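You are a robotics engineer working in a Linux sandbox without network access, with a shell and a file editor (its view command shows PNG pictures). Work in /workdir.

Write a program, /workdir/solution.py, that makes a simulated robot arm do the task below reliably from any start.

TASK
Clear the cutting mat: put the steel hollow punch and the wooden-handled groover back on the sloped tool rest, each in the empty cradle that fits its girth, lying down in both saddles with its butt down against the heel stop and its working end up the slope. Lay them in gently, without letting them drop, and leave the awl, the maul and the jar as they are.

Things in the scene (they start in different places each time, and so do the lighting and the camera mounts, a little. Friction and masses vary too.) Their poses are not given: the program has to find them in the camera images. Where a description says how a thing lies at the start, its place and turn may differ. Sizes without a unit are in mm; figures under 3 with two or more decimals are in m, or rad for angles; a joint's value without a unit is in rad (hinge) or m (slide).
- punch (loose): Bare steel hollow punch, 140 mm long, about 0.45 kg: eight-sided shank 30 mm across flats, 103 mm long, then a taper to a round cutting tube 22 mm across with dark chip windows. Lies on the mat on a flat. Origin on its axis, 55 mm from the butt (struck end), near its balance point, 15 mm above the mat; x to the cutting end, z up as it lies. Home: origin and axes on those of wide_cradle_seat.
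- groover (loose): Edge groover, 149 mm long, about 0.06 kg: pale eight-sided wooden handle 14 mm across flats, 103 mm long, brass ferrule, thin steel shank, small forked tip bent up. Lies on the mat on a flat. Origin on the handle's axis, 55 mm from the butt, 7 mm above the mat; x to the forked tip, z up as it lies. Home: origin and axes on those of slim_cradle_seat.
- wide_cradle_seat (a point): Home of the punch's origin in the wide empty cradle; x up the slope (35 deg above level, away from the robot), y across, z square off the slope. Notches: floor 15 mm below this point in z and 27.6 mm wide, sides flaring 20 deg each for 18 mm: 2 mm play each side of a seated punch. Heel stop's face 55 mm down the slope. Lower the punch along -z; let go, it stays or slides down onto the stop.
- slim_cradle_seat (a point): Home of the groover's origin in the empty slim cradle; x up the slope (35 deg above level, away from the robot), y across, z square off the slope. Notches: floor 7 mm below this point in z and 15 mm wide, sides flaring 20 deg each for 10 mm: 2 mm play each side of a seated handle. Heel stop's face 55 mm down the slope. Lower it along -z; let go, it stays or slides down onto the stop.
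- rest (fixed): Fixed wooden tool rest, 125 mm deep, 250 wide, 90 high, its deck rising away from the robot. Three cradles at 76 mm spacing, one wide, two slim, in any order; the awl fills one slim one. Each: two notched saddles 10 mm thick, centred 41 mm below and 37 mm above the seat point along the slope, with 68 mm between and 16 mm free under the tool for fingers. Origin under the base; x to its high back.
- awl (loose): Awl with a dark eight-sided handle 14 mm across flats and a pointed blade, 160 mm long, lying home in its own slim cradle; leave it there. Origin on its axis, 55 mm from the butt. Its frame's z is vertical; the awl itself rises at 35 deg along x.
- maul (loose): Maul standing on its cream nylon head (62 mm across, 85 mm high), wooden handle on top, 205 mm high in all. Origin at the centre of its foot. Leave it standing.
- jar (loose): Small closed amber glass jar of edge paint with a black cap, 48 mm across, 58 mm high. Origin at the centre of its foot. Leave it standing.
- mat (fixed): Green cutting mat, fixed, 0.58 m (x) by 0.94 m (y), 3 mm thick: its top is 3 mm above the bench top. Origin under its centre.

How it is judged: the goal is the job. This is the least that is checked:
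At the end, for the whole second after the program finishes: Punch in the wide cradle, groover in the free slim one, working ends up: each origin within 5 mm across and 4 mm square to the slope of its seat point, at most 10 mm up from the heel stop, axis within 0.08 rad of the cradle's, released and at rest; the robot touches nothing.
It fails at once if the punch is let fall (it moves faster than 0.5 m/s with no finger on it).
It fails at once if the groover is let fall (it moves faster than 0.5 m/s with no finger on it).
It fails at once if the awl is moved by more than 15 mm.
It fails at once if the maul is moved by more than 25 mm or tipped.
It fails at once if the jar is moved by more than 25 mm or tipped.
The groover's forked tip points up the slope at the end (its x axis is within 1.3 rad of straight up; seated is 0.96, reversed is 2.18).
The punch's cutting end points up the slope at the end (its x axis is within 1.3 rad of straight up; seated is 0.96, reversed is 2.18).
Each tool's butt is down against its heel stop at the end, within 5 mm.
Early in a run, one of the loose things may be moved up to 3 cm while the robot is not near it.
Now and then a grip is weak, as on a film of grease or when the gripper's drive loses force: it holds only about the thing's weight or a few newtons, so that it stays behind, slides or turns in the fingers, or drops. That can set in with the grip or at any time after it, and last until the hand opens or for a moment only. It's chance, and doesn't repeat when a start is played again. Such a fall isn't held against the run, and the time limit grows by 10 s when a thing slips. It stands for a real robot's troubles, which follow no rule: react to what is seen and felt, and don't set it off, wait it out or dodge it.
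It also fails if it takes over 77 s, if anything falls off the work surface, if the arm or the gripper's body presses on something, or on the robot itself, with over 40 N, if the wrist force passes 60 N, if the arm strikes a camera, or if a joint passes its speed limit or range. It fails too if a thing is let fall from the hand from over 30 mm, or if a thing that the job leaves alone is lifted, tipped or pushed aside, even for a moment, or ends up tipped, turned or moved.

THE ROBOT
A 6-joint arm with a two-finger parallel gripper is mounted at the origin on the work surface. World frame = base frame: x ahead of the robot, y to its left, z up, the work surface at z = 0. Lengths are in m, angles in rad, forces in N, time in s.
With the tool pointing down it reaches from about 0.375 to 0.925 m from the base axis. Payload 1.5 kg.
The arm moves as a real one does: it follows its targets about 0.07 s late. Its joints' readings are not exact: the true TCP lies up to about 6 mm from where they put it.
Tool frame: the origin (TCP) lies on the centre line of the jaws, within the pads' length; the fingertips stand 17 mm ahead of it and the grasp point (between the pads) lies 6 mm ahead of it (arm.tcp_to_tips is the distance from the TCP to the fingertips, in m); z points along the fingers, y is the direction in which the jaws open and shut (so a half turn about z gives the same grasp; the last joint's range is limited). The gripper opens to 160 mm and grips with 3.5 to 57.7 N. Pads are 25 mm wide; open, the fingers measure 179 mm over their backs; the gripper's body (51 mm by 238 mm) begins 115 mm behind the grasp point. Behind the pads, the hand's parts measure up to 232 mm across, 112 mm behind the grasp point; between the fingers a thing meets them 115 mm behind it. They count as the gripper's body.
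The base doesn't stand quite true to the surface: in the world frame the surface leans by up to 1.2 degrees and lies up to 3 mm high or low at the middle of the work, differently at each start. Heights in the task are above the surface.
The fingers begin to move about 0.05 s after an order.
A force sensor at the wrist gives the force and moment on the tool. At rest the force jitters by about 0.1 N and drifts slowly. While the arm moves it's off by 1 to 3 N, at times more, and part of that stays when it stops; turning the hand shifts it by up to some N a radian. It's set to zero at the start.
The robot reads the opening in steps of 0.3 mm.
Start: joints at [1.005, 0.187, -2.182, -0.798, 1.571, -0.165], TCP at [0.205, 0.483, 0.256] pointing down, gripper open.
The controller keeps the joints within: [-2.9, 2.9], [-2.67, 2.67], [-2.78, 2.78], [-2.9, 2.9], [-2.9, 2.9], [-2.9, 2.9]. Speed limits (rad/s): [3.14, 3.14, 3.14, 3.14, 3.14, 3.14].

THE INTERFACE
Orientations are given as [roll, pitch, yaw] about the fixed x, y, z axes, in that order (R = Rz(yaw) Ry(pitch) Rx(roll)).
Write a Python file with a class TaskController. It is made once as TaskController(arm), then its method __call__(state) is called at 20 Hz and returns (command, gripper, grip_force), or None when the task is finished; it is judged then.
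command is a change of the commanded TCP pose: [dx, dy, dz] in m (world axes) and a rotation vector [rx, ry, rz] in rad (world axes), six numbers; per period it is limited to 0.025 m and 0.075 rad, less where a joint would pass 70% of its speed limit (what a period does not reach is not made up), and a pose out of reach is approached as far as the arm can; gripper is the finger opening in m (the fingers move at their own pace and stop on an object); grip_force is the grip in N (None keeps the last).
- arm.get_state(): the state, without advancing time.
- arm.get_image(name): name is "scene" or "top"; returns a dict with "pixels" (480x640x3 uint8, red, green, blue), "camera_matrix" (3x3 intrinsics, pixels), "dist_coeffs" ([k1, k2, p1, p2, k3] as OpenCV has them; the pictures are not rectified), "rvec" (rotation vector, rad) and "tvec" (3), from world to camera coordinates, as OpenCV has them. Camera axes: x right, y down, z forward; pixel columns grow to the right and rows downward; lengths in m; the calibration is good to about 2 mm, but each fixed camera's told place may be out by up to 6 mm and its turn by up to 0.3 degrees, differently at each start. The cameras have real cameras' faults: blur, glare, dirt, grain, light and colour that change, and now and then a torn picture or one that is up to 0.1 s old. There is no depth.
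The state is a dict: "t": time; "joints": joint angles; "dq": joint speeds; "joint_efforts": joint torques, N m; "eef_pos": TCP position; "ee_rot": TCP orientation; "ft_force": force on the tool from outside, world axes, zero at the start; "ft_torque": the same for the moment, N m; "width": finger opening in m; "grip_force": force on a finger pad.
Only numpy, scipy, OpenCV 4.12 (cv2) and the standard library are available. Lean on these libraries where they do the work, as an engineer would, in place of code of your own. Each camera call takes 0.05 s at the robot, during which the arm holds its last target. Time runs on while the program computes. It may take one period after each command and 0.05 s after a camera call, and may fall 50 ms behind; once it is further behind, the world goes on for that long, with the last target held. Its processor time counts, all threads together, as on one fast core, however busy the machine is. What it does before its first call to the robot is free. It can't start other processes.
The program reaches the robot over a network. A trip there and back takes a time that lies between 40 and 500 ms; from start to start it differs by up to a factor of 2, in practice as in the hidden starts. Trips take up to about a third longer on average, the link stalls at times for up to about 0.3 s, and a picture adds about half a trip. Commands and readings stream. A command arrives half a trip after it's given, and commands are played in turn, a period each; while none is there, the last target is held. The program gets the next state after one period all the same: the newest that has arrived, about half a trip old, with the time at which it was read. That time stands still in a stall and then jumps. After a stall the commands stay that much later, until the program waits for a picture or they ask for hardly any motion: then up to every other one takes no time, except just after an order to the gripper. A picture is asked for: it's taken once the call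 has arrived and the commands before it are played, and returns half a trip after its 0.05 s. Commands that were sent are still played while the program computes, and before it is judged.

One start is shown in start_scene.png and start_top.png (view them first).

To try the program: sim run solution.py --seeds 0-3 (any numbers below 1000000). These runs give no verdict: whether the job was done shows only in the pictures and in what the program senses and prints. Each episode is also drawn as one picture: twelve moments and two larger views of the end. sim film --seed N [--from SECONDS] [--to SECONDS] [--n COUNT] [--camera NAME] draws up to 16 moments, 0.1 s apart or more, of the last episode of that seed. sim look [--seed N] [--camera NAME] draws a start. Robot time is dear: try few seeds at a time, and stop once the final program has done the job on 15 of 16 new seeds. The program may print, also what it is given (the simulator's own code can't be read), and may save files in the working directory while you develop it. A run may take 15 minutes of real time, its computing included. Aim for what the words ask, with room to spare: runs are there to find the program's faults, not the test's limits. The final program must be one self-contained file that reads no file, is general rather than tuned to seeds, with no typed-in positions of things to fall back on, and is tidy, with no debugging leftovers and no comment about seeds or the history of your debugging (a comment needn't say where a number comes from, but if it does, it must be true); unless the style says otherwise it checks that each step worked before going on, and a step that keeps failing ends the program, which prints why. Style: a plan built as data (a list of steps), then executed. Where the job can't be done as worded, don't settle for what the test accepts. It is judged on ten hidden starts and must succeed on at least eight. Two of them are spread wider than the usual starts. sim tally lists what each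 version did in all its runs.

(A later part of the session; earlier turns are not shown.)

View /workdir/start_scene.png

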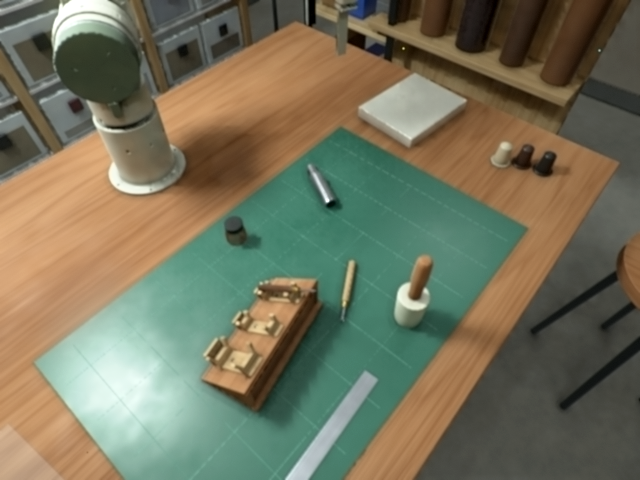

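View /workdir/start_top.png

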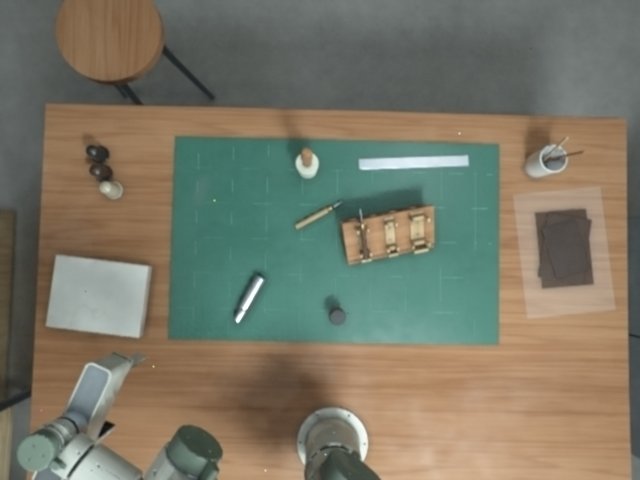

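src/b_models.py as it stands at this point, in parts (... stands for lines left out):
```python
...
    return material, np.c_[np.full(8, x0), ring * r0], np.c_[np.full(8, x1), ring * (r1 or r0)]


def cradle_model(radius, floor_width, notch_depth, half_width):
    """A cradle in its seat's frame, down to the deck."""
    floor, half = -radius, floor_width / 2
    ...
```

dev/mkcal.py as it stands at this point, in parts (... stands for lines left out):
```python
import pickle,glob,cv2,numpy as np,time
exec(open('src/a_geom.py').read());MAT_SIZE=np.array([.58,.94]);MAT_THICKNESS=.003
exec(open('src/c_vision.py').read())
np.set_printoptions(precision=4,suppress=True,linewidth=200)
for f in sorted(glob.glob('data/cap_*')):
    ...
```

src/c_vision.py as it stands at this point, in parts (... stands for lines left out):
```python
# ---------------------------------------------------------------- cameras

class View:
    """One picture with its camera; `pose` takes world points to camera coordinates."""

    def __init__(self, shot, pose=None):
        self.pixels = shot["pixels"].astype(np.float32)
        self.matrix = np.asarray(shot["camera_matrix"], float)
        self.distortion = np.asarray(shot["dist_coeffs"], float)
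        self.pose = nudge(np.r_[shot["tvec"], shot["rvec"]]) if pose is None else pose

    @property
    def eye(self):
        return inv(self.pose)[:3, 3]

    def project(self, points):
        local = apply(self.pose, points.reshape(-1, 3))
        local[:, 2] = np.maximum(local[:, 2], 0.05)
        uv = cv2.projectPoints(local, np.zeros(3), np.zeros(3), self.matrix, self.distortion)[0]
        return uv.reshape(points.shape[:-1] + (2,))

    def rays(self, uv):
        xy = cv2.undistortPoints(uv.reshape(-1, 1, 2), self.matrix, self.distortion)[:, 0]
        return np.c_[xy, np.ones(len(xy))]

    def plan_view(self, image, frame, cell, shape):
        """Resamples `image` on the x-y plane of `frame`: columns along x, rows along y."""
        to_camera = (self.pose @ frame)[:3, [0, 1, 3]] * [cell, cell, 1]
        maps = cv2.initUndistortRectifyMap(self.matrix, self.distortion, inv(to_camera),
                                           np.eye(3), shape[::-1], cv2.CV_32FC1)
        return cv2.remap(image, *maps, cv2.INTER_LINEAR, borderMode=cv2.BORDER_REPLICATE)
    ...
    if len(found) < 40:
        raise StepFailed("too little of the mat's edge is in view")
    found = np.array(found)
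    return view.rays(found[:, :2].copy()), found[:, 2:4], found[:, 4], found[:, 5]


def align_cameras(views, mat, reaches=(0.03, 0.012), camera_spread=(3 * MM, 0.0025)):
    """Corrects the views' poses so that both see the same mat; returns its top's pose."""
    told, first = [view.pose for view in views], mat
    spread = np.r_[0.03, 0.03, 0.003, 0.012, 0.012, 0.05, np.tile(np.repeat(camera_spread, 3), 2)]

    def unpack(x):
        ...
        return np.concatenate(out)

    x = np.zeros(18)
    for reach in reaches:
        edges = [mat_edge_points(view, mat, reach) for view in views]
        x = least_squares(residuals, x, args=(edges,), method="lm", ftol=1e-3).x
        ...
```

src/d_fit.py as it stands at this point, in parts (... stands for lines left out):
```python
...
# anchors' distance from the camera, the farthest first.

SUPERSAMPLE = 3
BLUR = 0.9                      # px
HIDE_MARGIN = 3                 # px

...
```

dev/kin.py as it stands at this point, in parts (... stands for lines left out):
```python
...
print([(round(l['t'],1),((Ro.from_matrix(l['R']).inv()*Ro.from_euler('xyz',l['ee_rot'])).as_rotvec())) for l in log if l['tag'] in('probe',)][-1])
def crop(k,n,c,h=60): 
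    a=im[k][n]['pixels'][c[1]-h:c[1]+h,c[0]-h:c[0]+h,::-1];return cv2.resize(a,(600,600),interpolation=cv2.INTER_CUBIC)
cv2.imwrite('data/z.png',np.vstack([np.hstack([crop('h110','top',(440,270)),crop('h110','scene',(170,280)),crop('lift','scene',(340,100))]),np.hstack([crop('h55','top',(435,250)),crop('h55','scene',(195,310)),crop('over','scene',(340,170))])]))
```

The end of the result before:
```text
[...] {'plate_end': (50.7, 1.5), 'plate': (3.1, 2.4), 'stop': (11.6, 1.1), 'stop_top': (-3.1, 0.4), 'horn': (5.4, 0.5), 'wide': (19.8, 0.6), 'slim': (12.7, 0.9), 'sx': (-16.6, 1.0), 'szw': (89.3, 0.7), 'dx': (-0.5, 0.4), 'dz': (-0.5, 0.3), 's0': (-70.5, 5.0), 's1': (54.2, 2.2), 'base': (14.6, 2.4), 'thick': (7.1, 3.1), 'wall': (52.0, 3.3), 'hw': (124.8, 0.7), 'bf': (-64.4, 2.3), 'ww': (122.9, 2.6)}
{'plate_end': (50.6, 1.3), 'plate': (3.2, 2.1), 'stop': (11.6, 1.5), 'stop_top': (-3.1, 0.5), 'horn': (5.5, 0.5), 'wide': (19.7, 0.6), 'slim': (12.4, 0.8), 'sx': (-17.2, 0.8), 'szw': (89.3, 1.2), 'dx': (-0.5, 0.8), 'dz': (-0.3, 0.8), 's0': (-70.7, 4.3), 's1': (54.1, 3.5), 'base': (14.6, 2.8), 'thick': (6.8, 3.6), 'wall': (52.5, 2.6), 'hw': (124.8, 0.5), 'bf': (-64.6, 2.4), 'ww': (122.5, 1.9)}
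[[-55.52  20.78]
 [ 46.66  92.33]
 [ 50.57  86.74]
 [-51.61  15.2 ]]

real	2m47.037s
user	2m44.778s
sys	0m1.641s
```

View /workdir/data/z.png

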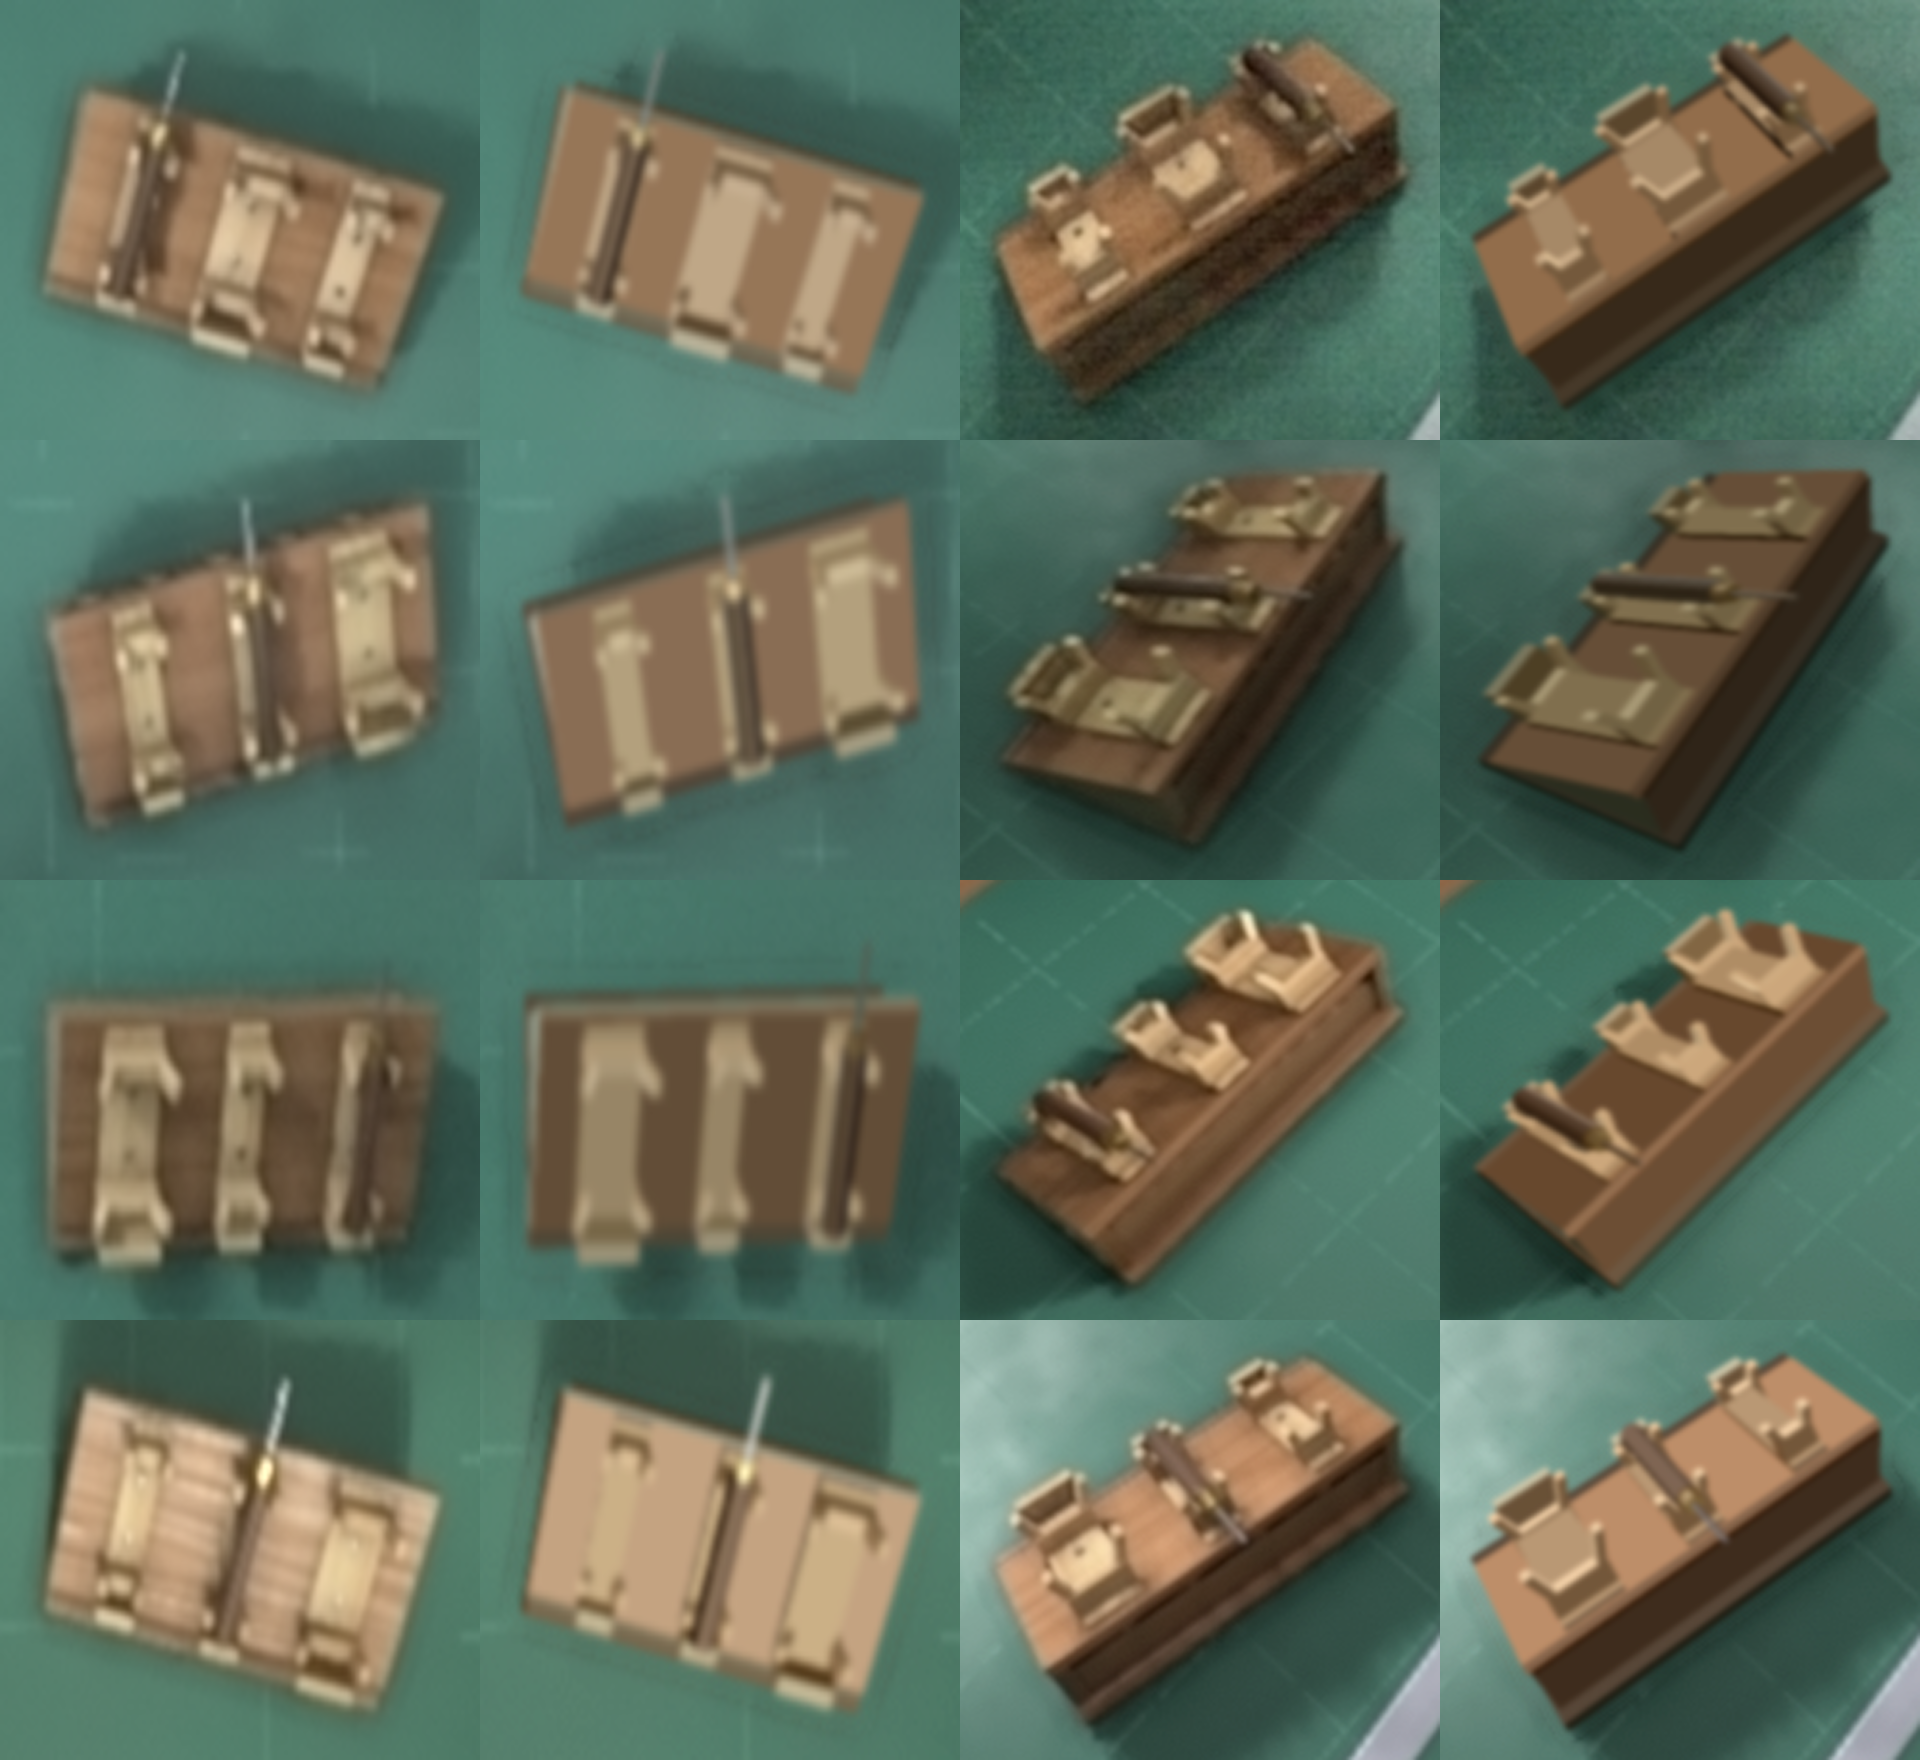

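```bash
cd /workdir; python3 - <<'E'
s=open('src/b_models.py').read()
s=s[:s.index("def cradle_model")]+'''def upright(material, z0, z1, r0, r1=None):
    """An eight-sided rod along z."""
    _, first, second = rod(material, z0, z1, r0, r1)
    return material, first[:, ::-1], second[:, ::-1]


def cradle_model(radius, floor_width, notch_depth, half_width):
    """A cradle in its seat's frame."""
    floor, half = -radius, floor_width / 2
    base, top, flare = floor - 16, floor + notch_depth, notch_depth * np.tan(np.radians(20))
    horn = [(half, floor), (half + 5.5, floor), (half + 5.5 + flare, top), (half + flare, top)]
    parts = [block("plate", -61, 50.5, -half_width, half_width, base - 3, base),
             block("stop", -66.5, -55, -half_width, half_width, base, top - 3)]
    for x in (-41, 37):
        parts.append(block("saddle", x - 5, x + 5, -half_width, half_width, base, floor))
        parts += [("saddle", *([(x + dx, side * y, z) for y, z in horn] for dx in (-5, 5)))
                  for side in (-1, 1)]
    return Model(parts)


def finger_model(side):
    """A finger in the tool frame, with the jaws shut."""
    def ring(z, inner, outer, half):
        return [(-half, side * inner, z), (half, side * inner, z), (half, side * outer, z), (-half, side * outer, z)]
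    return Model([("finger", ring(-104, 1, 11, 12.5), ring(17, 1, 7, 12.5)),
                  ("pad", ring(-47, 0, 1, 11), ring(16, 0, 1, 11))])


# The rest's sizes that the task does not give were fitted to camera pictures.
REST_LAYERS = [
    Model([block("base", -64.5, 62.5, -125, 125, 0, 14.5)]),
    Model([slab("wall", [(-51.5, 15.2), (-51.5, 13.5), (52.5, 13.5), (52.5, 88)], -122.5, 122.5)]),
    Model([slab("deck", [(-55.5, 20.8), (46.7, 92.3), (50.6, 86.7), (-51.6, 15.2)], -125, 125)]),
]
WIDE_SEAT = shift(-17.2 * MM, 0, 89.3 * MM) @ turn(y=-SLOPE)
SLIM_SEAT = WIDE_SEAT @ shift(z=-8 * MM)
SLIM_CRADLE = cradle_model(7, 15, 10, 12.5)
CRADLES = {"punch": (cradle_model(15, 27.6, 18, 19.7), WIDE_SEAT),
           "groover": (SLIM_CRADLE, SLIM_SEAT),
           "awl": (SLIM_CRADLE, SLIM_SEAT)}
AWL = Model([rod("dark", -55, 48, 7), rod("brass", 48, 58, 5), rod("blade", 58, 105, 1.5)])
FINGERS = {side: finger_model(side) for side in (-1, 1)}


@dataclass(frozen=True, eq=False)
class Thing:
    """A loose thing.  `inside` and `outside` are points (along, across) in its outline
    and around it, about the point `height` above the mat; `tint` is how wood-coloured it is."""
    model: Model
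    radius: float
    height: float
    inside: np.ndarray
    outside: np.ndarray
    tint: float
    tip: float = 0.0
    grip_force: float = 0.0


def tool(parts, radius, body_end, tip, tint, grip_force):
    along = np.linspace(-51, body_end - 4, 9)
    inside = [(x, y * radius) for x in along for y in (-0.5, 0.5)]
    outside = [(x, y * (radius + 8)) for x in along[::2] for y in (-1, 1)]
    outside += [(x, y * radius) for x in (-64, body_end + 10) for y in (-0.6, 0.6)]
    return Thing(Model(parts), radius * MM, radius * MM, np.array(inside) * MM, np.array(outside) * MM,
                 tint, tip * MM, grip_force)


def standing(parts, radius, height, tint):
    angles = np.arange(12) * np.pi / 6
    ring = np.c_[np.cos(angles), np.sin(angles)] * radius * MM
    return Thing(Model(parts), radius * MM, height * MM, np.vstack([0.8 * ring, 0.4 * ring[::2]]), 1.6 * ring, tint)


THINGS = {
    "maul": standing([upright("nylon", 0, 85, 30), upright("handle", 85, 170, 11, 15),
                      upright("handle", 170, 205, 15, 12)], 31, 60, 0.5),
    "punch": tool([rod("shank", -55, 48, 15), rod("taper", 48, 60, 14, 10.5), rod("tube", 60, 85, 10.5)],
                  15, 85, 85, 0.0, 50.0),
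    "groover": tool([rod("handle", -55, 48, 7), rod("brass", 48, 59, 5), rod("shank", 59, 94, 1.7)],
                    7, 59, 94, 1.0, 35.0),
    "jar": standing([upright("glass", 0, 44, 23), upright("cap", 44, 58, 21)], 24, 35, 0.2),
}
TOOLS = ("punch", "groover")


def rest_scene(pose, order):
    """The rest with its cradles in the given order, from left to right."""
    scene = [(model, pose, pose[:3, 3] + [0, 0, i - 3]) for i, model in enumerate(REST_LAYERS)]
    for name, seat in rest_seats(pose, order).items():
        scene.append((CRADLES[name][0], seat, seat[:3, 3]))
        if name == "awl":
            scene.append((AWL, seat, seat[:3, 3] + [0, 0, 0.01]))
    return scene


def rest_seats(pose, order):
    return {name: pose @ shift(y=(1 - i) * CRADLE_SPACING) @ CRADLES[name][1] for i, name in enumerate(order)}


def thing_scene(name, pose):
    return [(THINGS[name].model, pose, pose[:3, 3])]


def finger_scene(hand, width):
    return [(model, hand @ shift(y=side * width / 2), apply(hand, np.array([0, side * 0.02, 0])))
            for side, model in FINGERS.items()]


# ---------------------------------------------------------------- the arm

# Link lengths, identified from the arm's own joint and TCP readings.
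SHOULDER, SIDESTEP, UPPER_ARM, FOREARM, WRIST, HAND = 0.3396, 0.0863, 0.4205, 0.3339, 0.2065, 0.2582
START_JOINTS = np.array([1.005, 0.187, -2.182, -0.798, 1.571, -0.165])
JOINT_RANGE = np.array([2.84, 2.6, 2.72, 2.84, 2.84, 2.84])     # a little inside the controller's
DOWN = turn(x=np.pi)
BODY = np.array([(-25.5, -119, -195), (25.5, 119, -104)]) * MM  # the gripper's body, tool frame


def arm_frames(q):
    """Frames at the shoulder, the elbow, the two ends of the wrist link, and the TCP."""
    shoulder = turn(z=q[0]) @ shift(0, SIDESTEP, SHOULDER) @ turn(y=q[1])
    elbow = shoulder @ shift(z=UPPER_ARM) @ turn(y=-q[2])
    wrist = elbow @ shift(z=FOREARM) @ turn(y=q[3] - np.pi / 2)
    neck = wrist @ shift(x=WRIST) @ turn(x=q[4] + np.pi / 2)
    return shoulder, elbow, wrist, neck, neck @ turn(z=q[5]) @ shift(z=HAND)


def joints_for(hand):
    """The elbow-up joint angles for a TCP pose, or None where it is out of range."""
    x, y, z = hand[:3, 3] - HAND * hand[:3, 2]
    if np.hypot(x, y) < 2 * SIDESTEP:
        return None
    q1 = np.arctan2(y, x) - np.arcsin(SIDESTEP / np.hypot(x, y))
    pitch, roll, spin = Rotation.from_matrix((turn(z=-q1) @ hand @ DOWN)[:3, :3]).as_euler("YXZ")
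    out = x * np.cos(q1) + y * np.sin(q1) - WRIST * np.cos(pitch)
    up = z - SHOULDER + WRIST * np.sin(pitch)
    cosine = (out ** 2 + up ** 2 - UPPER_ARM ** 2 - FOREARM ** 2) / (2 * UPPER_ARM * FOREARM)
    if abs(cosine) > 0.97 or out < 0.165:       # stretched out, or the wrist too near the column
        return None
    q3 = -np.arccos(cosine)
    q2 = np.arctan2(out, up) + np.arctan2(FOREARM * np.sin(q3), UPPER_ARM + FOREARM * cosine)
    q = np.array([q1, q2, q3, pitch + np.pi / 2 - q2 + q3, roll + np.pi / 2, -spin])
    return q if np.all(np.abs(q) <= JOINT_RANGE) else None


def corners(low, high):
    return np.array(list(itertools.product(*zip(low, high))))


def arm_clouds(q):
    """Point clouds whose outlines cover the arm and the gripper, but for the fingers."""
    shoulder, elbow, wrist, neck, hand = arm_frames(q)
    boxes = [(hand, *BODY),
             (neck, (-0.04, -0.04, -0.05), (0.04, 0.04, 0.07)),
             (wrist, (-0.06, -0.055, -0.055), (WRIST, 0.055, 0.055)),
             (elbow, (-0.06, -0.16, -0.07), (0.06, -0.03, FOREARM + 0.05)),
             (shoulder, (-0.085, -0.3, -0.085), (0.085, -0.05, UPPER_ARM + 0.07))]
    return [apply(frame, corners(low, high)) for frame, low, high in boxes]


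'''
open('src/b_models.py','w').write(s)

s=open('src/c_vision.py').read()
a=s.index("class View");b=s.index("    def green")
s=s[:a]+'''class View:
    """One rectified picture; `pose` takes world points to camera coordinates."""

    def __init__(self, shot, pose=None):
        self.matrix = np.asarray(shot["camera_matrix"], float)
        maps = cv2.initUndistortRectifyMap(self.matrix, np.asarray(shot["dist_coeffs"], float), None,
                                           self.matrix, shot["pixels"].shape[1::-1], cv2.CV_16SC2)
        self.pixels = np.float32(cv2.remap(shot["pixels"], *maps, cv2.INTER_CUBIC, borderMode=cv2.BORDER_REPLICATE))
        self.pose = nudge(np.r_[shot["tvec"], shot["rvec"]]) if pose is None else pose

    @property
    def eye(self):
        return -self.pose[:3, 3] @ self.pose[:3, :3]

    def project(self, points):
        uvw = apply(self.matrix @ self.pose[:3], points.reshape(-1, 3))
        return (uvw[:, :2] / np.maximum(uvw[:, 2:], 0.05)).reshape(points.shape[:-1] + (2,))

    def rays(self, uv):
        return np.c_[uv, np.ones(len(uv))] @ inv(self.matrix).T

    def plan_view(self, image, frame, cell, shape):
        """Resamples `image` on the x-y plane of `frame`: columns along x, rows along y."""
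        to_image = self.matrix @ (self.pose @ frame)[:3, [0, 1, 3]] * [cell, cell, 1]
        return cv2.warpPerspective(image, to_image, shape[::-1], flags=cv2.INTER_LINEAR | cv2.WARP_INVERSE_MAP)

'''+s[b:]
s=s.replace("found[:, :2].copy()","found[:, :2]").replace("def align_cameras(views, mat, reaches=(0.03, 0.012), camera_spread=(3 * MM, 0.0025)):","def align_cameras(views, mat):").replace("np.tile(np.repeat(camera_spread, 3), 2)","np.tile(np.repeat([3 * MM, 0.0025], 3), 2)").replace("in reaches:","in (0.03, 0.012):")
open('src/c_vision.py','w').write(s)
s=open('src/d_fit.py').read().replace("BLUR = 0.9 ","BLUR = 1.0 ")
open('src/d_fit.py','w').write(s)
E
cat > src/e_cell.py <<'E'
# ---------------------------------------------------------------- finding things

def local_median(image):
    """The median over about 45 px of an 8-bit image."""
    return np.float32(cv2.resize(cv2.medianBlur(image[1::3, 1::3], 15), image.shape[1::-1]))


def bare_mat(view, mat):
    """What the picture would be if it showed nothing but mat."""
    outline = apply(mat, corners((*-MAT_SIZE / 2, 0), (*MAT_SIZE / 2, 0)))
    on_mat = outline_mask(view, view.pixels.shape[:2], 0, [outline], 0) > 0
    clear = on_mat & (view.green() > 0)
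    filled = np.where(clear[..., None], view.pixels, np.median(view.pixels[clear][::20], axis=0))
    return local_median(np.uint8(filled)), on_mat


class Changes:
    """Where a picture differs from its background, from 0 to 1; NaN where it can't tell."""

    def __init__(self, view, background, hidden):
        picture, background = (cv2.GaussianBlur(image, (3, 3), 0.7) + 10 for image in (view.pixels, background))
        self.view, self.map = view, np.zeros(picture.shape[:2], np.float32)
        self.hide(hidden)
        ratio, unknown = cv2.log(picture / background), np.isnan(self.map)
        ratio[unknown] = np.median(ratio[::8, ::8][~unknown[::8, ::8]], axis=0)
        ratio -= (local_median(np.uint8(np.clip(ratio * 100 + 128.5, 0, 255))) - 128) / 100
        weighted = cv2.transform(ratio, (np.eye(3) - 0.27) / 0.17)      # colour counts, shade hardly
        self.map += np.clip(np.sqrt(cv2.transform(weighted * weighted, np.ones((1, 3)))) - 0.2, 0, 1)
        self.tint = np.clip((picture[..., 0] / picture[..., 2] - 1.05) / 0.2, 0, 1)

    def hide(self, clouds):
        self.map[outline_mask(self.view, self.map.shape, 0, clouds, HIDE_MARGIN) > 0] = np.nan

    def hide_strips(self):
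        """Leaves out whatever is much longer than a tool, such as a rule on the mat."""
        count, labels, boxes, _ = cv2.connectedComponentsWithStats(np.uint8(self.map > 0.5))
        longest = 0.26 * self.view.matrix[0, 0] / self.view.eye[2]
        for i in range(1, count):
            if boxes[i, 2:4].max() > longest:
                self.map[labels == i] = np.nan

    def points(self, plane, size, cell=6 * MM):
        """The changed places on a patch of a plane, in the plane's frame."""
        shape = tuple(int(side / cell) for side in size[::-1])
        grid = self.view.plan_view(self.map, plane @ shift(*-np.divide(size, 2)), cell, shape)
        points = np.argwhere(grid > 0.45)[:, ::-1] * cell - np.divide(size, 2)
        return points[::1 + len(points) // 900]

    def score(self, thing, poses):
        """For each pose, how much more has changed inside the thing's outline than around it."""
        origins, axes = poses[:, :3, 3], poses[:, :3, 0]
        if not thing.tip:
            origins = origins + [0, 0, thing.height]
        across = np.cross(axes, self.view.eye - origins)
        across /= np.linalg.norm(across, axis=1, keepdims=True)
        total = 0
        for sign, points, image in ((1, thing.inside, self.map * (1 - 0.7 * np.abs(self.tint - thing.tint))),
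                                    (-0.8, thing.outside, self.map)):
            values = sample(image, self.view.project(origins[:, None] + points @ np.stack([axes, across], 1)))
            total = total + sign * np.nansum(values, 1) / (np.isfinite(values).sum(1) * 0.7 + 0.3 * len(points))
        return total


def best_pose(changes, thing, poses, penalty=0.0):
    """The index and the score of the pose that the pictures support best."""
    scores = np.mean([change.score(thing, poses) for change in changes], axis=0) - penalty
    return int(np.argmax(scores)), float(scores.max())


def lying_poses(plane, points, thing):
    """Poses of a thing on a plane: a tool's middle at each point, in every direction."""
    middle = shift(x=-thing.inside[:, 0].mean())
    turns = np.array([turn(z=a) @ middle for a in np.arange(0, 2 * np.pi if thing.tip else 0.1, np.pi / 16)])
    poses = np.tile(turns[:16], (len(points), 1, 1, 1))
    poses[..., :2, 3] += points[:, None]
    return plane @ poses.reshape(-1, 4, 4)


def reversed_tool(thing, pose):
    """The pose in which a tool's body covers the same place, end for end."""
    return pose @ shift(x=2 * thing.inside[:, 0].mean()) @ turn(z=np.pi)


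class Workcell:
    """What is known about the bench.  Poses are in the world frame as the cameras see it."""

    FOUND = 0.25                # least score at which a thing counts as seen

    def __init__(self, views):
        self.mat = align_cameras(views, rough_mat(views[0]))
        self.cameras = [view.pose for view in views]
        self.rest, self.order = self.find_rest(views)
        self.seats = rest_seats(self.rest, self.order)
        self.poses, self.empty, changes = {}, [None, None], []
        for view in views:
            background, on_mat = bare_mat(view, self.mat)
            changes.append(Changes(view, background, scene_clouds(rest_scene(self.rest, self.order))))
            changes[-1].map[cv2.erode(np.uint8(on_mat), np.ones((5, 5))) == 0] = np.nan
        changes[0].hide_strips()
        for name in THINGS:
            pose, score = self.search(name, changes, [(self.lying_plane(name), MAT_SIZE)])
            if score < self.FOUND:
                raise StepFailed(f"the {name} is not to be seen on the mat")
            self.poses[name] = self.refine(name, views, pose, self.clouds(but=name), either_way=True)
            for change in changes:
                change.hide(scene_clouds(thing_scene(name, self.poses[name])))
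        masks = [outline_mask(view, view.pixels.shape[:2], 0, self.clouds(), 5) for view in views]
        self.empty = [np.float32(cv2.inpaint(np.uint8(view.pixels), mask, 3, cv2.INPAINT_TELEA))
                      for view, mask in zip(views, masks)]

    def find_rest(self, views):
        """The rest's pose and the order of its cradles."""
        cell, corner = 3 * MM, -MAT_SIZE / 2 + 0.02
        wood = views[0].plan_view(views[0].green(), self.mat @ shift(*corner, 0.05), cell, (300, 180)) < 0
        wood = cv2.morphologyEx(np.uint8(wood), cv2.MORPH_CLOSE, np.ones((3, 3)))
        wood = cv2.morphologyEx(wood, cv2.MORPH_OPEN, cv2.getStructuringElement(cv2.MORPH_ELLIPSE, (25, 25)))
        contours = cv2.findContours(wood, cv2.RETR_EXTERNAL, cv2.CHAIN_APPROX_SIMPLE)[0]
        if not contours:
            raise StepFailed("the tool rest is not to be seen")
        centre, size, angle = cv2.minAreaRect(max(contours, key=cv2.contourArea))
        yaw = np.radians((angle + (90 if size[0] > size[1] else 0) + 90) % 180 - 90)
        pose = self.mat @ planar(*(corner + np.array(centre) * cell), yaw)
        orders, order = list(itertools.permutations(CRADLES)), None
        for margin in (7, 4, 4):
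            patches = [Patch(view, rest_scene(pose, orders[0]), margin=margin) for view in views]
            best = min(orders, key=lambda o: misfit(patches, rest_scene(pose, o)))
            if best == order and np.abs(x[:2]).max() < 3 * MM:
                break
            order = best
            x, _ = fit(patches, lambda x: rest_scene(pose @ planar(*x), order),
                       [MM, MM, 0.01, MM], [0.02, 0.02, 0.1, 0.5 * MM])
            pose = pose @ planar(*x)
        return pose, order

    def lying_plane(self, name):
        return self.mat @ shift(z=THINGS[name].radius if name in TOOLS else 0)

    def clouds(self, but=None):
        return [apply(pose, THINGS[name].model.vertices) for name, pose in self.poses.items() if name != but]

    def changes(self, views, hidden):
        return [Changes(view, empty, hidden) for view, empty in zip(views, self.empty)]

    def patches(self, views, scene, hidden):
        return [Patch(view, scene, empty, hidden, margin=5) for view, empty in zip(views, self.empty)]

    def search(self, name, changes, planes):
        """The best rough pose of a thing on any of the (plane, size) patches, and its score."""
        thing, found = THINGS[name], [(None, -1.0)]
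        for plane, size in planes:
            points = changes[0].points(plane @ shift(z=0 if thing.tip else thing.height), size)
            if len(points):
                poses = lying_poses(plane, points, thing)
                index, score = best_pose(changes, thing, poses)
                found.append((poses[index], score))
        return max(found, key=lambda pair: pair[1])

    def refine(self, name, views, pose, hidden, either_way=False, on_mat=True):
        """Fits a thing's model to the pictures, starting from a rough pose."""
        thing = THINGS[name]
        starts = [pose, reversed_tool(thing, pose)] if thing.tip and either_way else [pose]
        patches = self.patches(views, [entry for start in starts for entry in thing_scene(name, start)], hidden)
        free = [0, 1] if not thing.tip else [0, 1, 5] if on_mat else [0, 1, 5, 2, 4]
        basis, steps = np.eye(6)[free], np.array([MM, MM, MM, 0.02, 0.02, 0.02])[free]
        fits = [(start, *fit(patches, lambda x: thing_scene(name, start @ nudge(x @ basis)), steps, 10 * steps))
                for start in starts]
        start, x, _ = min(fits, key=lambda entry: entry[2])
        return start @ nudge(x @ basis)

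E
cat > dev/lib.py <<'E'
import pickle,time,sys,glob
for f in sorted(glob.glob('/workdir/src/*.py')): exec(compile(open(f).read(),f,'exec'))
np.set_printoptions(precision=2,suppress=True,linewidth=200)
def show(p,sc,size=300):
    p.explain(sc);im=p.background.copy();im[p.near]=p.synthesise(sc)
    a=p.view.pixels[p.corner[1]:p.corner[1]+p.shape[0],p.corner[0]:p.corner[0]+p.shape[1]]
    m=np.linalg.lstsq(p.target,a.reshape(-1,3),rcond=None)[0]
    b=np.clip(im@m,0,255).reshape(a.shape)*(.5+.5*p.seen.reshape(p.shape+(1,)))
    k=size/max(p.shape);out=np.zeros((size,2*size,3),np.uint8)
    for i,x in enumerate((a,b)):
        y=cv2.resize(np.uint8(x)[...,::-1],(int(p.shape[1]*k),int(p.shape[0]*k)),interpolation=cv2.INTER_CUBIC);out[:y.shape[0],i*size:i*size+y.shape[1]]=y
    return out
def overlay(v,cell,box,k=1.5):
    im=cv2.resize(np.uint8(v.pixels[...,::-1]),None,fx=k,fy=k)
    P=lambda p:tuple(np.int32(np.round((v.project(p[None])[0]+.5)*k-.5)).tolist())
    for n,p in cell.poses.items():
        if n in TOOLS: cv2.line(im,P(apply(p,np.array([BUTT,0,0]))),P(apply(p,np.array([.02,0,0]))),(0,0,255) if n=='punch' else (255,0,0),1);cv2.circle(im,P(apply(p,np.array([THINGS[n].tip,0,0]))),2,(0,255,255),-1)
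        else: cv2.circle(im,P(p[:3,3]+[0,0,.085 if n=='maul' else .058]),3,(255,0,255) if n=='maul' else (255,255,0),-1)
    for n,p in cell.seats.items(): cv2.circle(im,P(p[:3,3]),3,dict(punch=(0,0,255),groover=(255,0,0),awl=(0,255,0))[n],-1)
    return im[int(box[1]*k):int(box[3]*k),int(box[0]*k):int(box[2]*k)]
E
cat > dev/survey.py <<'E'
exec(open('/workdir/dev/lib.py').read())
D=pickle.load(open(sys.argv[1],'rb'));ims=[];cells={}
s0=Workcell.search;f0=fit;info=[]
def search(self,n,*a):
    r=s0(self,n,*a);info.append('%s %.2f'%(n,r[1]));return r
def fit(*a,**k):
    r=f0(*a,**k);info.append('%d'%r[1]);return r
Workcell.search=search
for s,sh in D.items():
    vs=[View(x) for x in sh];t=time.process_time();info.clear()
    try: c=Workcell(vs)
    except StepFailed as e: print(s,e,info);continue
    cells[s]=c.__dict__
    print(s,'%.2fs'%(time.process_time()-t),' '.join(info),c.rest[:2,3],'%.2f %.1f'%(heading(c.rest),c.rest[2,3]*1e3-c.mat[2,3]*1e3))
    im=overlay(vs[0],c,(160,125,490,360),1.2).copy();cv2.putText(im,str(s),(5,15),0,.5,(255,255,255));ims.append(im)
pickle.dump(cells,open('data/cells.pkl','wb'))
while len(ims)%6: ims.append(ims[0]*0)
cv2.imwrite('data/z.png',np.vstack([np.hstack(ims[i:i+6]) for i in range(0,len(ims),6)]))
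E
export OPENBLAS_NUM_THREADS=1; python3 dev/survey.py data/set.pkl
```

View /workdir/data/z.png

```text
0 1.53s 61045 56092 maul 0.55 7478 punch 0.60 5911 8134 groover 0.48 3798 4321 jar 0.55 2831 [ 0.58 -0.19] -0.24 -0.9
1 1.18s 56179 51570 maul 0.56 8635 punch 0.63 5122 6073 groover 0.40 2704 2510 jar 0.62 947 [ 0.57 -0.13] 0.22 -1.6
2 1.28s 63359 59229 maul 0.57 10130 punch 0.72 12829 9256 groover 0.53 6884 7483 jar 0.61 1927 [ 0.55 -0.19] -0.21 -0.5
3 1.08s 52940 50023 maul 0.59 10563 punch 0.66 10302 12306 groover 0.48 6100 5098 jar 0.59 1527 [ 0.53 -0.19] 0.04 -0.9
4 1.06s 51551 49531 maul 0.59 14663 punch 0.77 11204 8650 groover 0.59 6801 6108 jar 0.66 1227 [ 0.61 -0.17] -0.21 -1.2
5 0.98s 62839 57965 maul 0.56 7852 punch 0.66 5193 4739 groover 0.39 4158 3847 jar 0.68 1979 [ 0.6  -0.15] -0.11 -0.7
6 1.17s 47434 44913 maul 0.56 14034 punch 0.78 6959 9909 groover 0.60 7643 6646 jar 0.63 1728 [ 0.58 -0.18] -0.06 -1.0
7 1.44s 58154 54280 maul 0.52 14989 punch 0.78 12378 12045 groover 0.64 4171 4775 jar 0.51 3003 [ 0.58 -0.14] -0.14 -2.0
8 1.24s 52938 50226 maul 0.58 13128 punch 0.69 8940 7698 groover 0.54 6416 5696 jar 0.59 1549 [ 0.56 -0.13] 0.14 -1.1
9 1.38s 60796 56203 maul 0.52 7994 punch 0.64 6202 6830 groover 0.67 2456 2702 jar 0.56 2290 [ 0.61 -0.19] 0.14 -0.1
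10 1.25s 66647 61790 maul 0.61 8930 punch 0.60 5764 4857 groover 0.65 5300 5573 jar 0.64 1889 [ 0.61 -0.19] -0.18 -0.6
11 1.40s 41621 40360 maul 0.51 13291 punch 0.59 5759 6327 groover 0.37 5413 5999 jar 0.50 3178 [ 0.54 -0.17] -0.23 -1.5
12 1.37s 47335 44593 maul 0.40 13011 punch 0.79 4710 5636 groover 0.58 3220 3719 jar 0.55 1849 [ 0.55 -0.13] -0.16 -1.3
13 1.46s 46741 42138 maul 0.46 7183 punch 0.65 8059 9294 groover 0.57 3352 3243 jar 0.64 1605 [ 0.61 -0.14] -0.12 -0.6
14 1.41s 62194 58784 maul 0.56 12995 punch 0.69 8334 8116 groover 0.46 7393 7532 jar 0.58 2312 [ 0.6  -0.18] 0.18 -0.1
15 1.27s 39825 36221 maul 0.50 11719 punch 0.71 4154 3317 groover 0.44 4311 4745 jar 0.70 1563 [ 0.59 -0.15] -0.23 -1.9
16 1.10s 40118 36555 maul 0.60 12008 punch 0.80 5802 6996 groover 0.62 3885 4536 jar 0.64 1101 [ 0.58 -0.18] -0.07 -1.2
17 1.11s 55298 53340 maul 0.54 6139 punch 0.65 5891 5177 groover 0.59 3422 3152 jar 0.59 2207 [ 0.6 -0.2] -0.07 -0.5
18 1.12s 34974 32500 maul 0.45 13774 punch 0.70 5973 6003 groover 0.56 6511 6057 jar 0.55 2444 [ 0.56 -0.15] -0.21 -1.3
19 1.15s 46525 43048 maul 0.58 12564 punch 0.84 7476 10010 groover 0.53 5898 5430 jar 0.56 2084 [ 0.56 -0.14] -0.22 -1.5
20 1.17s 51684 48910 maul 0.50 12584 punch 0.79 10302 9010 groover 0.45 6138 7148 jar 0.50 3083 [ 0.55 -0.17] 0.01 -2.0
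21 1.42s 53745 49560 maul 0.46 9652 punch 0.65 5811 6528 groover 0.49 3014 3017 jar 0.75 1009 [ 0.6  -0.16] -0.21 -2.3
22 1.62s 61574 54997 maul 0.47 13192 punch 0.75 11969 8130 groover 0.58 5984 6648 jar 0.56 1583 [ 0.56 -0.19] 0.08 -0.8
23 1.46s 45175 41152 maul 0.55 14989 punch 0.73 4985 6452 groover 0.56 5308 4550 jar 0.64 2376 [ 0.59 -0.16] -0.19 -2.5
24 1.41s 64345 60194 maul 0.52 8558 punch 0.76 11818 9237 groover 0.63 6191 5251 jar 0.58 2362 [ 0.56 -0.18] 0.00 -0.4
25 1.65s 52857 45914 maul 0.54 11180 punch 0.77 4987 4751 groover 0.55 4751 5617 jar 0.56 1747 [ 0.54 -0.21] -0.07 -1.9
26 the groover is not to be seen on the mat ['43500', 'maul 0.44', '15657', 'punch 0.75', '11518', '8568', 'groover 0.23']
27 1.36s 50197 44179 maul 0.55 11490 punch 0.68 9409 7408 groover 0.64 5115 4236 jar 0.65 1918 [ 0.59 -0.18] -0.09 -1.3
28 1.39s 52496 49020 maul 0.45 15027 punch 0.85 4907 5794 groover 0.49 6842 7610 jar 0.55 3018 [ 0.6  -0.14] -0.23 -0.8
29 1.16s 45144 41368 maul 0.50 7178 punch 0.68 6425 8170 groover 0.47 4007 3747 jar 0.68 991 [ 0.53 -0.17] -0.12 0.8
30 1.09s 61999 maul 0.51 16285 punch 0.82 8721 7635 groover 0.49 7123 6583 jar 0.57 1893 [ 0.55 -0.18] 0.04 -0.9
31 1.35s 44817 42924 maul 0.47 13142 punch 0.74 9644 7396 groover 0.56 5564 6301 jar 0.55 1846 [ 0.61 -0.2 ] -0.01 -1.4
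32 the groover is not to be seen on the mat ['49346', '46196', 'maul 0.55', '6323', 'punch 0.52', '3153', '4717', 'groover 0.11']
33 1.40s 46049 44037 maul 0.54 11175 punch 0.78 8139 10720 groover 0.55 6790 6189 jar 0.62 3275 [ 0.57 -0.17] -0.12 -1.1
34 1.52s 62811 58443 maul 0.48 16353 punch 0.75 12258 11691 groover 0.57 7234 8290 jar 0.52 4104 [ 0.53 -0.14] 0.08 -0.1
35 1.08s 40972 maul 0.54 14656 punch 0.56 6498 7846 groover 0.65 5315 5518 jar 0.48 3313 [ 0.56 -0.17] 0.22 -1.8
36 1.64s 48598 44774 maul 0.53 12541 punch 0.73 5094 6770 groover 0.55 5603 4739 jar 0.56 2973 [ 0.54 -0.18] -0.05 -2.1
37 1.41s 70970 66550 maul 0.50 7945 punch 0.63 13495 9609 groover 0.59 5326 4950 jar 0.56 2883 [ 0.59 -0.16] 0.10 -0.4
38 1.67s 65335 59460 maul 0.37 10177 punch 0.68 4629 3823 groover 0.45 5395 4736 jar 0.52 1425 [ 0.57 -0.19] 0.07 -1.6
39 1.61s 40017 36131 maul 0.47 13605 punch 0.66 5526 6878 groover 0.41 6029 4971 jar 0.62 2001 [ 0.57 -0.17] -0.10 -3.1
40 1.39s 49063 45728 maul 0.44 7093 punch 0.60 4784 4031 groover 0.58 5469 6013 jar 0.66 1583 [ 0.59 -0.16] -0.22 -1.0
41 1.42s 47982 44978 maul 0.50 14195 punch 0.65 4652 5914 groover 0.55 4493 5376 jar 0.58 2097 [ 0.61 -0.15] 0.16 -2.4
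42 1.02s 56879 maul 0.48 13936 punch 0.83 5892 6257 groover 0.46 6157 5476 jar 0.53 3493 [ 0.59 -0.18] 0.10 -1.3
43 0.97s 57996 maul 0.67 9325 punch 0.69 9224 8012 groover 0.71 3298 3322 jar 0.60 1990 [ 0.59 -0.21] 0.17 -1.2
44 0.98s 47274 maul 0.67 9643 punch 0.66 5917 4029 groover 0.53 2525 2639 jar 0.62 1010 [ 0.54 -0.19] 0.23 -0.8
45 1.34s 51091 47484 maul 0.50 14549 punch 0.74 9584 7745 groover 0.56 6219 5461 jar 0.68 1558 [ 0.58 -0.17] 0.16 -1.4
46 1.09s 74711 maul 0.48 17211 punch 0.76 9338 7604 groover 0.46 7288 6385 jar 0.51 1515 [ 0.61 -0.2 ] 0.06 -0.9
47 1.65s 64744 59563 maul 0.59 14140 punch 0.70 10585 11444 groover 0.53 5745 5391 jar 0.64 1492 [ 0.59 -0.15] -0.20 -0.3
```

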